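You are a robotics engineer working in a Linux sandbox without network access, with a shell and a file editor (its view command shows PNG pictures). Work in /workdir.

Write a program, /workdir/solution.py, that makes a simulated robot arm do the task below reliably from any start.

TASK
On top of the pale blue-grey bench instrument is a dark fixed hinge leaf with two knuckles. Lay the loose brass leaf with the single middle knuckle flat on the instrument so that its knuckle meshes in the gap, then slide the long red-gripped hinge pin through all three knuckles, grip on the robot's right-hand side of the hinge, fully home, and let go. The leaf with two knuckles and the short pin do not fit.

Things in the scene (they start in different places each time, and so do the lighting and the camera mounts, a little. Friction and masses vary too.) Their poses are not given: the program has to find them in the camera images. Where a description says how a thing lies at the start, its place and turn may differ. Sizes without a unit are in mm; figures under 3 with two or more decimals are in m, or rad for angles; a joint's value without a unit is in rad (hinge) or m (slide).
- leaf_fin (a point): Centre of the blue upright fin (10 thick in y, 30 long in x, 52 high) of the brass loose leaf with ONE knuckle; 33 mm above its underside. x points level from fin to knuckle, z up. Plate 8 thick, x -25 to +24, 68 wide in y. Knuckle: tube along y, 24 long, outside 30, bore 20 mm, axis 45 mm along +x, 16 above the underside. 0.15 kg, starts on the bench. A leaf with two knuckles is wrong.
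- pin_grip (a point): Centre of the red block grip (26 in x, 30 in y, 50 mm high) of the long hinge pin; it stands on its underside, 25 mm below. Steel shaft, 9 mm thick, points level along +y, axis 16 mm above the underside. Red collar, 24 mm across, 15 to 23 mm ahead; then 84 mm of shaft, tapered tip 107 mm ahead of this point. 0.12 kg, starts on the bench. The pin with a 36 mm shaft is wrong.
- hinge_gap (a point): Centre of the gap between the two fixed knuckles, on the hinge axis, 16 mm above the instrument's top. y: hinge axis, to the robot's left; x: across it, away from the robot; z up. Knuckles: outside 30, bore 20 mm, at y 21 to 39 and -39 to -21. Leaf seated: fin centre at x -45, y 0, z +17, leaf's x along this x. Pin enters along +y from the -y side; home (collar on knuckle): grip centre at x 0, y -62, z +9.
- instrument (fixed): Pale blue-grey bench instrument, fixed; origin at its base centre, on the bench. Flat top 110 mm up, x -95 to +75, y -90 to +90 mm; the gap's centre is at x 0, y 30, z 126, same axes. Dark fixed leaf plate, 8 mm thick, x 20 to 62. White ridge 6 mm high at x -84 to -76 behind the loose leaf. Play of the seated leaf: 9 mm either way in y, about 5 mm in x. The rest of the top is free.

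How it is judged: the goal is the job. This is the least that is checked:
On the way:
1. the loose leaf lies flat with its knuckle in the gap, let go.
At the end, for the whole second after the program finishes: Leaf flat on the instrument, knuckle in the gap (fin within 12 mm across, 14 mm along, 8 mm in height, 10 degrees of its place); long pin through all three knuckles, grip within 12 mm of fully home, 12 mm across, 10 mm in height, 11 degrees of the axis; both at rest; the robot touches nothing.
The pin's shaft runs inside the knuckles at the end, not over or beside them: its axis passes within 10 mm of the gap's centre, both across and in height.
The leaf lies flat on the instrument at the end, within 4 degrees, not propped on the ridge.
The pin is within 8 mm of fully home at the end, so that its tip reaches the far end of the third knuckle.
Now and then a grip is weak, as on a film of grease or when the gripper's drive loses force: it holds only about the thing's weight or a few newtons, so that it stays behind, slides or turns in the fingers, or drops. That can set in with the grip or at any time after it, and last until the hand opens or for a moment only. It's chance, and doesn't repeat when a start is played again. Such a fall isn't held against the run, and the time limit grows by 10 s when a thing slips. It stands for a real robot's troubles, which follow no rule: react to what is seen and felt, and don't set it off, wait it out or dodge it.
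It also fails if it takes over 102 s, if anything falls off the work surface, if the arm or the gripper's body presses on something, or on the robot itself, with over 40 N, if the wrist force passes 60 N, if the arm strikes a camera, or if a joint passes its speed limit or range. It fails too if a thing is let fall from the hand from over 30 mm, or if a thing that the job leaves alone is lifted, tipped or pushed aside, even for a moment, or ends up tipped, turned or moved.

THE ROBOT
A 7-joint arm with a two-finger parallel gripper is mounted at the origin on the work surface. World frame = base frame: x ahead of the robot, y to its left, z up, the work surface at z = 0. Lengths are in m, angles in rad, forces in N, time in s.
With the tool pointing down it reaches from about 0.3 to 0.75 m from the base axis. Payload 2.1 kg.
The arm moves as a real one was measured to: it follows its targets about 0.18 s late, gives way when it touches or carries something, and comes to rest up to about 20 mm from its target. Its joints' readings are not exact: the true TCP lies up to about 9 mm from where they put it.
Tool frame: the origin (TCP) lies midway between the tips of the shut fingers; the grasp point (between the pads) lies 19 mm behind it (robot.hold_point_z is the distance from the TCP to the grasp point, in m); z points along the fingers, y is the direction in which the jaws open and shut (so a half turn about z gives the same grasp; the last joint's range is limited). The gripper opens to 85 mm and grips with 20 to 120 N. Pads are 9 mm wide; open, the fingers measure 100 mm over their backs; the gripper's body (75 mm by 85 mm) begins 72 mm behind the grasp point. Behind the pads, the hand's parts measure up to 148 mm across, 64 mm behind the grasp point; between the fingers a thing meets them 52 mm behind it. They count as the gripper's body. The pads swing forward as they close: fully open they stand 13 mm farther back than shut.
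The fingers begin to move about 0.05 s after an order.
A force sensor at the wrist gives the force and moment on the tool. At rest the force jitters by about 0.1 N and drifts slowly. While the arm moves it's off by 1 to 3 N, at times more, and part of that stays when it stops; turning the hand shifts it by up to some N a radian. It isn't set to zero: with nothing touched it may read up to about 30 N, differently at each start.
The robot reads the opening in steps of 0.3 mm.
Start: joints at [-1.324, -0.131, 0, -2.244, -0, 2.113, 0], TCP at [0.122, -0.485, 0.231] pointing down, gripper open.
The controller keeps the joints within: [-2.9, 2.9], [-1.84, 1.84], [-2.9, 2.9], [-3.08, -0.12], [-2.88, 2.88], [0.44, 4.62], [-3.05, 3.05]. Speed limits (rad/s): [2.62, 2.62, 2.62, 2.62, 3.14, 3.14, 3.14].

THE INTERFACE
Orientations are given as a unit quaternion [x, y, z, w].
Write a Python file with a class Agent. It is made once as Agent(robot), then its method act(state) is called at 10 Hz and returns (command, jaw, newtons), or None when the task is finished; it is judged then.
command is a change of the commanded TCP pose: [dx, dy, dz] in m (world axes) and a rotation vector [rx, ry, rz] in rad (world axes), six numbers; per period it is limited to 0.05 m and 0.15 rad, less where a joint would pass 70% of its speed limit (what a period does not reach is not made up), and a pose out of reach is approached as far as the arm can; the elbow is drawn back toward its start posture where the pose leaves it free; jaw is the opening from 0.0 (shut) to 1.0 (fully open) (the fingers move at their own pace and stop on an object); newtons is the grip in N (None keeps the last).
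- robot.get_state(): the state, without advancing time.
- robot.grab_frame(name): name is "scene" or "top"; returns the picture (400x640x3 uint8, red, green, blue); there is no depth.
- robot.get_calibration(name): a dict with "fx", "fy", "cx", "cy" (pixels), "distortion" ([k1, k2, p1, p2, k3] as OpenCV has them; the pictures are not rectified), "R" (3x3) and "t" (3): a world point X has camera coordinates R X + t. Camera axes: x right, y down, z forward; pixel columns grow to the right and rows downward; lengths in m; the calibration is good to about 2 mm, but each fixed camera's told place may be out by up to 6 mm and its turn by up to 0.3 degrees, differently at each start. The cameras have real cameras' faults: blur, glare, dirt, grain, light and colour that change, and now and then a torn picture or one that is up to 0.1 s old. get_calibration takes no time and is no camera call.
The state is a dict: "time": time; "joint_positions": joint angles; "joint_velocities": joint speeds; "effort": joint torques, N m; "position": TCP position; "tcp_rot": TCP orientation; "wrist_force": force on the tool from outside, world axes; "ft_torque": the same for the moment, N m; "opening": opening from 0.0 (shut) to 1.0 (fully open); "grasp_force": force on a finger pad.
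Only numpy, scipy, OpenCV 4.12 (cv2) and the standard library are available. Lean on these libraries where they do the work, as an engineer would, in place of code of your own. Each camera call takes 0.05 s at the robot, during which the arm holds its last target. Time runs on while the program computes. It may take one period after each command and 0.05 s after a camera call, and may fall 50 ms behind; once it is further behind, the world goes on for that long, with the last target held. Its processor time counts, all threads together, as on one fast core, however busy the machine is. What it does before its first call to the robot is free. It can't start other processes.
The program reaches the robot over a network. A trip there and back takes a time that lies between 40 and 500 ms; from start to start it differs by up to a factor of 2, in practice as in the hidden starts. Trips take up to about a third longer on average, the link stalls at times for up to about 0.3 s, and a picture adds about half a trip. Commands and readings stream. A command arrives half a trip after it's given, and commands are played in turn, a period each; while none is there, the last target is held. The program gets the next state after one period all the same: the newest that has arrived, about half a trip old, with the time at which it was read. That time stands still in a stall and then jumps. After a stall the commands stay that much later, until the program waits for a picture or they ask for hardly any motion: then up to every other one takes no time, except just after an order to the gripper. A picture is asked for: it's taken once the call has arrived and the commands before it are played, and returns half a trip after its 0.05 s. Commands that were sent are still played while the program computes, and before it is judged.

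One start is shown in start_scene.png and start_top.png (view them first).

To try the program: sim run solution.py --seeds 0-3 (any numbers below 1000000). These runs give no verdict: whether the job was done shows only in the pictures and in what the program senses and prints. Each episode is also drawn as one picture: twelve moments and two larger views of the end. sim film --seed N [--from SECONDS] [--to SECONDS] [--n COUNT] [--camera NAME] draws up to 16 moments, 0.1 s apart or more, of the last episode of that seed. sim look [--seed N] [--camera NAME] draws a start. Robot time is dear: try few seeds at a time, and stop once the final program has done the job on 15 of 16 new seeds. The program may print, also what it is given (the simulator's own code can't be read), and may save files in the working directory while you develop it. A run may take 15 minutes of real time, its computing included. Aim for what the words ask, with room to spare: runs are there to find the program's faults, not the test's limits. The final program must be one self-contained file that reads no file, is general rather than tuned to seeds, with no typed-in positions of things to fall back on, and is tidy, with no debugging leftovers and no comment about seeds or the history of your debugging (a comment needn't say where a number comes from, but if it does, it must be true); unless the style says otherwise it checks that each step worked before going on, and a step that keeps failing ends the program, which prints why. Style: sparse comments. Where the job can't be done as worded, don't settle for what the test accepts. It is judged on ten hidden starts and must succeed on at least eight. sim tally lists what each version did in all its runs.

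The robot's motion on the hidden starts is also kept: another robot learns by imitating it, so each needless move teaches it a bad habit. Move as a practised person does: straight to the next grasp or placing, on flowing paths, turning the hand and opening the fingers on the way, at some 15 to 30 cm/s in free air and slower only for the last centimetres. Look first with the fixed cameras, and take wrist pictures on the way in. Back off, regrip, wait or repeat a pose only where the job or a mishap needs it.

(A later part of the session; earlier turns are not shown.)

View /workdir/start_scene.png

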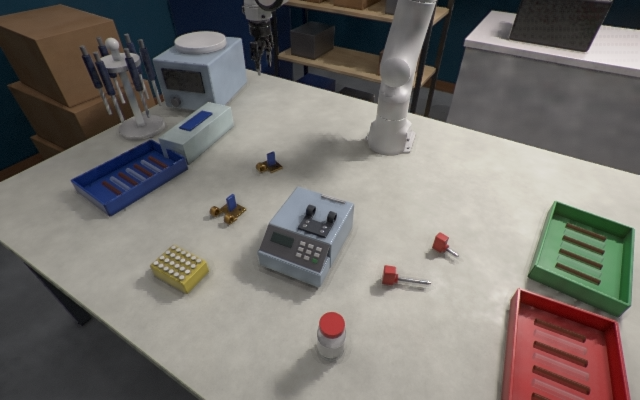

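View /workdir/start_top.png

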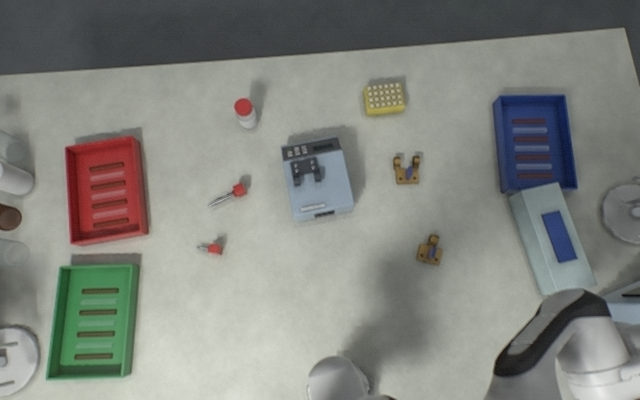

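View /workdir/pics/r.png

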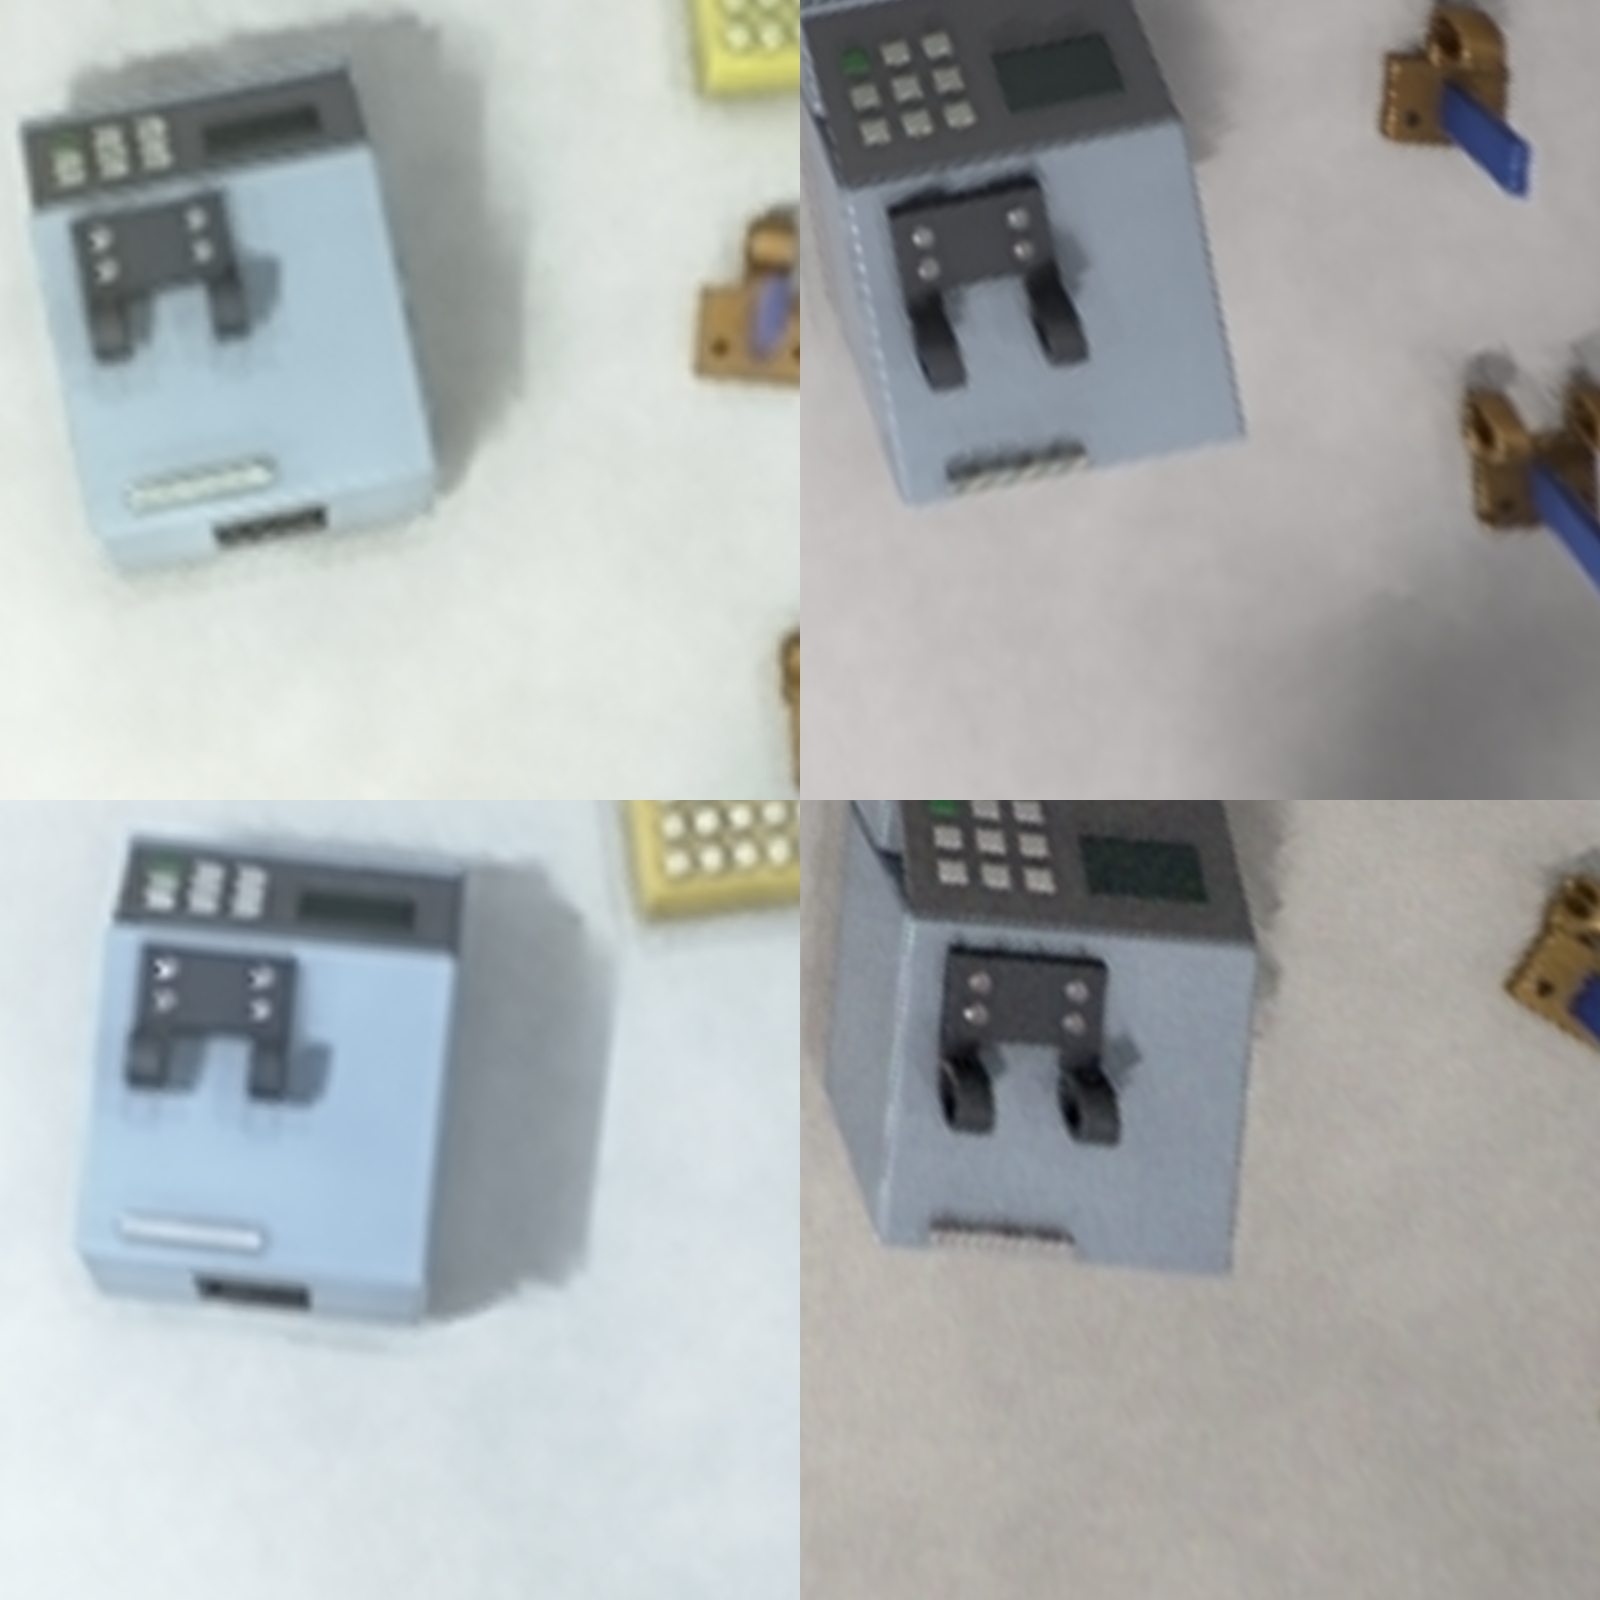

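```bash
cd /workdir/dev; cat > vis.py <<'E'
import cv2
import numpy as np
from scipy import ndimage
from scipy.optimize import least_squares
from scipy.spatial.transform import Rotation

cv2.setNumThreads(1)

MM = 1e-3
X, Y, Z = np.eye(3)
TOP = 110 * MM


# ---------------------------------------------------------------- poses

def pose(p=(0, 0, 0), R=None):
    T = np.eye(4)
    T[:3, 3] = p
    if R is not None:
        T[:3, :3] = R
    return T


def turn(rotvec):
    return cv2.Rodrigues(np.asarray(rotvec, float))[0]


def rotvec(R):
    return Rotation.from_matrix(R).as_rotvec()


def apply(T, points):
    return np.asarray(points) @ T[:3, :3].T + T[:3, 3]


def nudge(T, twist):
    """Shift T and turn it about its own origin, in world axes."""
    return pose(T[:3, 3] + twist[:3], turn(twist[3:]) @ T[:3, :3])


def yaw_of(T):
    return np.arctan2(T[1, 0], T[0, 0])


# ---------------------------------------------------------------- shapes (mm)

def box(colour, x, y, z):
    corners = np.array([[a, b, c] for a in x for b in y for c in z], float)
    sides = [(0, 1, 3, 2), (4, 6, 7, 5), (0, 4, 5, 1), (2, 3, 7, 6), (0, 2, 6, 4), (1, 5, 7, 3)]
    return [(corners[list(s)], (colour, i)) for i, s in enumerate(sides)]


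def circle(radius, n):
    a = 2 * np.pi * np.arange(n) / n
    return radius * np.cos(a), radius * np.sin(a)


def rod(colour, x, y, z, radius, bore=0, tip=None, n=12):
    """A cylinder or cone along y."""
    def ring(r, at):
        c, s = circle(r, n)
        return np.stack([x + c, np.full(n, at), z + s], 1)
    a, b = ring(radius, y[0]), ring(tip or radius, y[1])
    faces = [(np.array([a[i - 1], b[i - 1], b[i], a[i]]), (colour, 10 + i // 2)) for i in range(n)]
    faces += [(a, (colour, 2)), (b[::-1], (colour, 3))]
    if bore:
        faces += [(ring(bore, y[0]), (colour, 'bore')), (ring(bore, y[1])[::-1], (colour, 'bore'))]
    return faces


def spot(colour, x, y, z, radius):
    c, s = circle(radius, 8)
    return [(np.stack([x + c, y + s, np.full(8, z)], 1), (colour, 'spot'))]


COLOURS = dict(brass=(140, 100, 40), blue=(45, 55, 140), red=(170, 50, 50), steel=(130, 130, 135),
               case=(140, 160, 180), dark=(60, 60, 65), white=(200, 200, 200), hole=(50, 35, 20),
               panel=(90, 90, 95))


class Shape:
    """Convex parts in layers; a layer is painted over those below it."""

    def __init__(self, *layers, origin=(0, 0, 0)):
        self.faces, self.shades, self.parts, points, count = [], [], [], [], 0
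        for level, layer in enumerate(layers):
            for part in layer:
                first = len(self.faces)
                for corners, shade in part:
                    if shade not in self.shades:
                        self.shades.append(shade)
                    self.faces.append((slice(count, count + len(corners)), self.shades.index(shade) + 1))
                    points.append((corners - origin) * MM)
                    count += len(corners)
                self.parts.append((level, np.vstack(points[first:]).mean(0), range(first, len(self.faces))))
        self.points = np.vstack(points)
        self.anchors = np.array([p[0] for p in points])
        self.normals = np.array([np.cross(p[1] - p[0], p[2] - p[1]) for p in points])
        self.colours = np.array([COLOURS.get(c, (40, 40, 40)) for c, _ in self.shades], np.float32)


def leaf_shape(knuckles):
    plate = box('brass', (-25, 24), (-34, 34), (0, 8))
    plate += spot('hole', -10, -22, 8, 4) + spot('hole', -10, 22, 8, 4)
    necks = [box('brass', (24, 36), y, (0, 8)) for y in knuckles]
    tubes = [rod('brass', 45, y, 16, 15, bore=10) for y in knuckles]
    return Shape([plate] + necks, tubes + [box('blue', (-15, 15), (-5, 5), (8, 59))], origin=(0, 0, 33))


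def pin_shape(shaft):
    end = 23 + shaft
    return Shape([box('red', (-13, 13), (-15, 15), (0, 50)), rod('red', 0, (15, 23), 16, 12),
                  rod('steel', 0, (23, end - 8), 16, 4.5, n=8) + rod('steel', 0, (end - 8, end), 16, 4.5, tip=2, n=8)[:8]],
                 origin=(0, 0, 25))


def instrument_shape():
    slope = np.array([[75, -120, 110], [125, -120, 58], [125, 60, 58], [75, 60, 110]], float)
    plate = box('dark', (20, 62), (-39, 39), (110, 118))
    for x in (33, 50):
        plate += spot('white', x, -24, 119, 4) + spot('white', x, 24, 119, 4)
    knuckles = ((-39, -21), (21, 39))
    return Shape([box('case', (-95, 75), (-120, 60), (0, 110))], [[(slope, ('panel', 0))]],
                 [box('dark', (9, 20), y, (110, 118)) for y in knuckles],
                 [plate, box('white', (-84, -76), (-36, 36), (110, 116))],
                 [rod('dark', 0, y, 126, 15, bore=10) for y in knuckles], origin=(0, 0, 126))


LEAF, WRONG_LEAF = leaf_shape([(-12, 12)]), leaf_shape([(-39, -21), (21, 39)])
PIN, WRONG_PIN = pin_shape(84), pin_shape(36)
INSTRUMENT = instrument_shape()


# ---------------------------------------------------------------- cameras

class Camera:
    FINE = 4

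    def __init__(self, cal):
        self.K = np.array([[cal['fx'], 0, cal['cx']], [0, cal['fy'], cal['cy']], [0, 0, 1]])
        self.distortion = np.asarray(cal['distortion'], float)
        self.place(np.asarray(cal['R'], float), -np.asarray(cal['R']).T @ cal['t'])

    def place(self, R, eye):
        self.R, self.eye = R, eye

    def project(self, points):
        local = (np.reshape(points, (-1, 3)) - self.eye) @ self.R.T
        x, y = local[:, 0] / local[:, 2], local[:, 1] / local[:, 2]
        k1, k2, p1, p2, k3 = self.distortion
        r = x * x + y * y
        gain = 1 + r * (k1 + r * (k2 + r * k3))
        u = x * gain + 2 * p1 * x * y + p2 * (r + 2 * x * x)
        v = y * gain + 2 * p2 * x * y + p1 * (r + 2 * y * y)
        return np.stack([u * self.K[0, 0] + self.K[0, 2], v * self.K[1, 1] + self.K[1, 2]], 1)

    def flow(self, point):
        """Pixels per metre of a point's motion (2x3)."""
        uv = self.project(point + np.vstack([np.zeros(3), np.eye(3) * MM]))
        return (uv[1:] - uv[0]).T / MM

    def at_height(self, uv, z):
        xy = cv2.undistortPoints(np.array([[uv]], float), self.K, self.distortion)[0, 0]
        ray = self.R.T @ [*xy, 1]
        return self.eye + ray * (z - self.eye[2]) / ray[2]

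    def window(self, points, margin):
        uv = self.project(points)
        low = np.clip(np.floor(uv.min(0)) - margin, 0, (632, 392)).astype(int)
        high = np.clip(np.ceil(uv.max(0)) + margin, low + 8, (640, 400)).astype(int)
        return np.s_[low[1]:high[1], low[0]:high[0]]

    def paint(self, shape, T, window):
        """The shape's shade number at each subpixel of the window."""
        rows, cols = window
        canvas = np.zeros(((rows.stop - rows.start) * self.FINE, (cols.stop - cols.start) * self.FINE), np.uint8)
        uv = (self.project(apply(T, shape.points)) - (cols.start, rows.start) + 0.5) * self.FINE - 0.5
        uv = np.round(uv * 16).astype(np.int32)
        eye = (self.eye - T[:3, 3]) @ T[:3, :3]
        facing = np.einsum('ij,ij->i', shape.normals, eye - shape.anchors) > 0
        up = 1 if eye[2] > 0 else -1
        for _, _, faces in sorted(shape.parts, key=lambda p: (up * p[0], -np.sum((p[1] - eye) ** 2))):
            for i in faces:
                if facing[i]:
                    corners, shade = shape.faces[i]
                    cv2.fillConvexPoly(canvas, uv[corners], shade, cv2.LINE_8, 4)
        return canvas


def soften(image, sigma):
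    return cv2.GaussianBlur(image, (0, 0), sigma, borderType=cv2.BORDER_REPLICATE).reshape(image.shape)


def develop(canvas, palette, sigma):
    fine = np.take(palette, canvas, axis=0)
    scale = 1 / Camera.FINE
    return soften(cv2.resize(fine, None, fx=scale, fy=scale, interpolation=cv2.INTER_AREA), sigma)


# Brightness, which shadows upset, counts for less than the two colour differences.
OPPONENT = np.array([[0.13, 0.13, 0.13], [0.7, -0.7, 0], [0.4, 0.4, -0.8]], np.float32)


class View:
    """A picture, scaled so that the bench is neutral and of brightness 1."""

    def __init__(self, camera, frames):
        self.camera = camera
        rgb = np.mean(frames, axis=0, dtype=np.float32)
        bench = rgb[camera.window([[0.3, -0.35, 0], [0.3, 0.35, 0], [0.7, -0.35, 0], [0.7, 0.35, 0]], 0)]
        self.rgb = rgb / np.median(bench[::4, ::4].reshape(-1, 3), axis=0)
        self.image = soften(cv2.transform(self.rgb, OPPONENT), 0.6)


def nominal(shape):
    return (shape.colours / 185) @ OPPONENT.T


class Patch:
    """Compares a view with a shape drawn in the colours that suit the view best."""
    BLUR = 0.9

    def __init__(self, view, shape, T, behind=None, cover=None):
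        self.camera, self.shape = view.camera, shape
        self.window = self.camera.window(apply(T, shape.points), 7)
        self.image = view.image[self.window]
        self.weight = np.ones(self.image.shape[:2], np.float32)
        self.behind = np.zeros_like(self.image)

    def compare(self, T):
        canvas = self.camera.paint(self.shape, T, self.window)
        h, w, _ = self.image.shape
        n = len(self.shape.shades) + 1
        rows, cols = np.arange(canvas.shape[0]) // Camera.FINE, np.arange(canvas.shape[1]) // Camera.FINE
        cells = (rows[:, None] * w + cols) * n + canvas
        share = np.bincount(cells.ravel(), minlength=h * w * n).reshape(h, w, n).astype(np.float32)
        share = soften(share / Camera.FINE ** 2, self.BLUR)
        near = np.minimum(soften(1 - share[..., 0], 2.0) * 12, 1)
        A, target = share.reshape(-1, n), (self.image - share[..., :1] * self.behind).reshape(-1, 3)
        base = (near * self.weight).ravel()
        start = np.vstack([np.median(self.image - self.behind, axis=(0, 1)), nominal(self.shape)])
        weight = base
        for _ in range(2):
            Aw = A.T * weight
            self.palette = np.linalg.solve(Aw @ A + 0.3 * np.eye(n), Aw @ target + 0.3 * start).astype(np.float32)
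            self.error = target - A @ self.palette
            square = np.sum(self.error ** 2, 1)
            self.noise = max(np.sum(weight * square) / (np.sum(weight) + 1e-6), 1e-4)
            weight = base / (1 + square / (3 * self.noise))
        self.trust = weight
        self.drawn = (A @ self.palette).reshape(h, w, 3)
        self.clear = share[..., 0]
        plain = np.sum((self.image - self.behind - self.palette[0]).reshape(-1, 3) ** 2, 1)
        self.gain = np.sum(self.weight.ravel() * (plain - square))
        self.match = 1 - np.sum(base * square) / (np.sum(base * plain) + 1e-6)

    def slopes(self, T, twists):
        """How the drawing changes with each twist."""
        def gradient(image):
            return np.stack([cv2.Sobel(image, -1, *d, ksize=1, scale=0.5) for d in ((1, 0), (0, 1))], -1)
        grad = gradient(self.drawn) + gradient(self.clear)[:, :, None] * self.behind[..., None]
        flow = self.camera.flow(T[:3, 3])
        palette = np.c_[self.palette, np.arange(len(self.palette)) == 0].astype(np.float32)
        step = 2 * MM / np.abs(self.shape.points).max()
        columns = []
        for twist in twists:
            column = -(grad.reshape(-1, 2) @ (flow @ twist[:3]))
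            if twist[3:].any():
                a, b = (develop(self.camera.paint(self.shape, nudge(T, np.r_[0, 0, 0, s * twist[3:]]), self.window),
                                palette, self.BLUR) for s in (step, -step))
                change = (a - b) / (2 * step)
                column = column + (change[..., :3] + change[..., 3:] * self.behind).ravel()
            columns.append(column)
        return np.array(columns)


def shift(axis, spread):
    return np.r_[axis, 0, 0, 0], spread


def spin(axis, spread):
    return np.r_[0, 0, 0, axis], spread


ON_SURFACE = [shift(X, 0.02), shift(Y, 0.02), spin(Z, 0.5)]


def refine(patches, T, freedoms, rounds=8):
    """Gauss-Newton on the pose; each freedom is a twist and the spread expected along it."""
    twists = np.array([f[0] for f in freedoms])
    prior = np.diag([f[1] ** -2.0 for f in freedoms])
    total = np.zeros(len(freedoms))
    for _ in range(rounds):
        H, g = prior.copy(), -prior @ total
        for patch in patches:
            patch.compare(T)
            J = patch.slopes(T, twists)
            Jw = J * np.repeat(patch.trust, 3) / (6 * patch.noise)
            H += Jw @ J.T
            g += Jw @ patch.error.ravel()
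        step = 1.3 * np.linalg.solve(H, g)
        total += step
        move = step @ twists
        T = nudge(T, move)
        if np.abs(move[:3]).max() < 0.15 * MM and np.abs(move[3:]).max() < 0.003:
            break
    return T


# ---------------------------------------------------------------- finding things

def find_instrument(views):
    """Correlate the instrument's top with the views as seen from straight above."""
    cell, half = 4 * MM, 130
    offsets = np.arange(-half, half + 1) * cell
    centre = np.array([0.5, 0, TOP + 5 * MM])
    grid = centre + np.stack(np.meshgrid(offsets, offsets, [0]), -1).reshape(-1, 3)
    plan = 0
    for view in views:
        uv = view.camera.project(grid).reshape(2 * half + 1, -1, 2).astype(np.float32)
        plan = plan + cv2.remap(view.image[..., 0].copy(), uv, None, cv2.INTER_LINEAR, borderMode=cv2.BORDER_REPLICATE)
    x, y = np.meshgrid(np.arange(-88, 97, 4), np.arange(-112, 53, 4))
    plate = (x > 20) & (x < 62) & (abs(y) < 39)
    knuckles = (abs(x) <= 20) & (x > -15) & (abs(abs(y) - 30) < 9)
    template = soften(np.float32(~(plate | knuckles | (x > 75))), 1.0)
    found = []
    for yaw in np.radians(np.arange(-56, 57, 8)):
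        warp = cv2.getRotationMatrix2D((half, half), np.degrees(yaw), 1)
        score = cv2.matchTemplate(cv2.warpAffine(plan, warp, plan.shape, borderMode=cv2.BORDER_REPLICATE),
                                  template, cv2.TM_CCOEFF_NORMED)
        _, best, _, (col, row) = cv2.minMaxLoc(score)
        R = turn(yaw * Z)
        p = centre + R @ [offsets[col] - x.min() * MM, offsets[row] - y.min() * MM, 11 * MM]
        found.append((best, pose(p, R)))
    return max(found, key=lambda f: f[0])
E
cat > t1.py <<'E'
from common import load
from vis import *
import time
D=load();tiles=[]
def unopp(im): return np.clip(cv2.transform(im.astype(np.float32),np.linalg.inv(OPPONENT))*185,0,255).astype(np.uint8)[...,::-1]
for d in D:
    t0=time.process_time()
    V=[View(Camera(d['cal'][n]),d['im'][n][:1]) for n in('scene','top')]
    t1=time.process_time()
    s,T=find_instrument(V);t2=time.process_time()
    o=[]
    for v in V:
        p=Patch(v,INSTRUMENT,T);U=refine([p],T,ON_SURFACE)
        o+=[np.round(U[:2,3]*1e3,1),round(np.degrees(yaw_of(U)),2),round(float(p.match),2)]
        t=np.hstack([unopp(p.image),unopp(p.drawn),np.clip(128+p.error.reshape(p.image.shape)[...,:1].repeat(3,2)*900,0,255).astype(np.uint8)])
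        c=np.zeros((110,380,3),np.uint8);c[:t.shape[0],:t.shape[1]]=t[:110,:380];tiles.append(c)
    print(round(s,2),np.round(T[:2,3]*1e3),round(np.degrees(yaw_of(T))),*o,np.round([t1-t0,t2-t1,time.process_time()-t2],3))
cv2.imwrite('../pics/r.png',cv2.resize(np.vstack([np.hstack(tiles[i:i+2]) for i in range(0,10,2)]),None,fx=2.5,fy=2.5,interpolation=cv2.INTER_CUBIC))
E
OMP_NUM_THREADS=1 python3 t1.py
```

View /workdir/pics/r.png

```text
0.84 [589.  60.] -8 [591.7  66. ] -10.03 0.87 [595.6  61.4] -10.94 0.75 [0.033 0.04  0.115]
0.85 [587. 104.] 16 [596.5 108.6] 11.11 0.91 [584.9 114.2] 10.7 0.78 [0.013 0.034 0.115]
0.87 [601.  55.] -8 [601.4  56.2] -11.39 0.89 [613.2  57.6] -13.68 0.79 [0.013 0.038 0.113]
0.76 [574.  51.] 8 [577.3  57.4] 1.97 0.84 [573.7  53.3] 2.15 0.77 [0.012 0.036 0.103]
0.84 [608.  92.] 0 [614.5  93.7] -4.92 0.9 [611.2  94.6] -5.44 0.78 [0.013 0.034 0.104]
0.84 [615.  73.] -8 [619.7  74.9] -9.75 0.83 [616.3  73.1] -10.29 0.82 [0.011 0.034 0.09 ]
0.85 [596.  60.] 0 [602.7  64.2] -2.3 0.86 [597.   62.8] -2.84 0.76 [0.01  0.034 0.08 ]
0.77 [391. -37.] 48 [422.3 -24.8] 49.18 0.35 [395.8 -35.3] 48.76 0.63 [0.01  0.034 0.146]
0.79 [574. 104.] 16 [589.3 110.1] 8.12 0.83 [583.7 105.6] 7.48 0.82 [0.012 0.035 0.13 ]
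0.87 [613.  60.] 8 [609.2  63.4] 6.7 0.88 [616.5  61.4] 6.55 0.76 [0.01  0.035 0.092]
0.88 [621.  56.] -8 [625.8  59.6] -8.36 0.91 [621.9  53.1] -9.94 0.82 [0.01  0.034 0.114]
0.81 [355. 419.] -40 [342.1 408.8] -31.43 0.44 [353.8 419.9] -37.37 0.36 [0.012 0.041 0.18 ]
```

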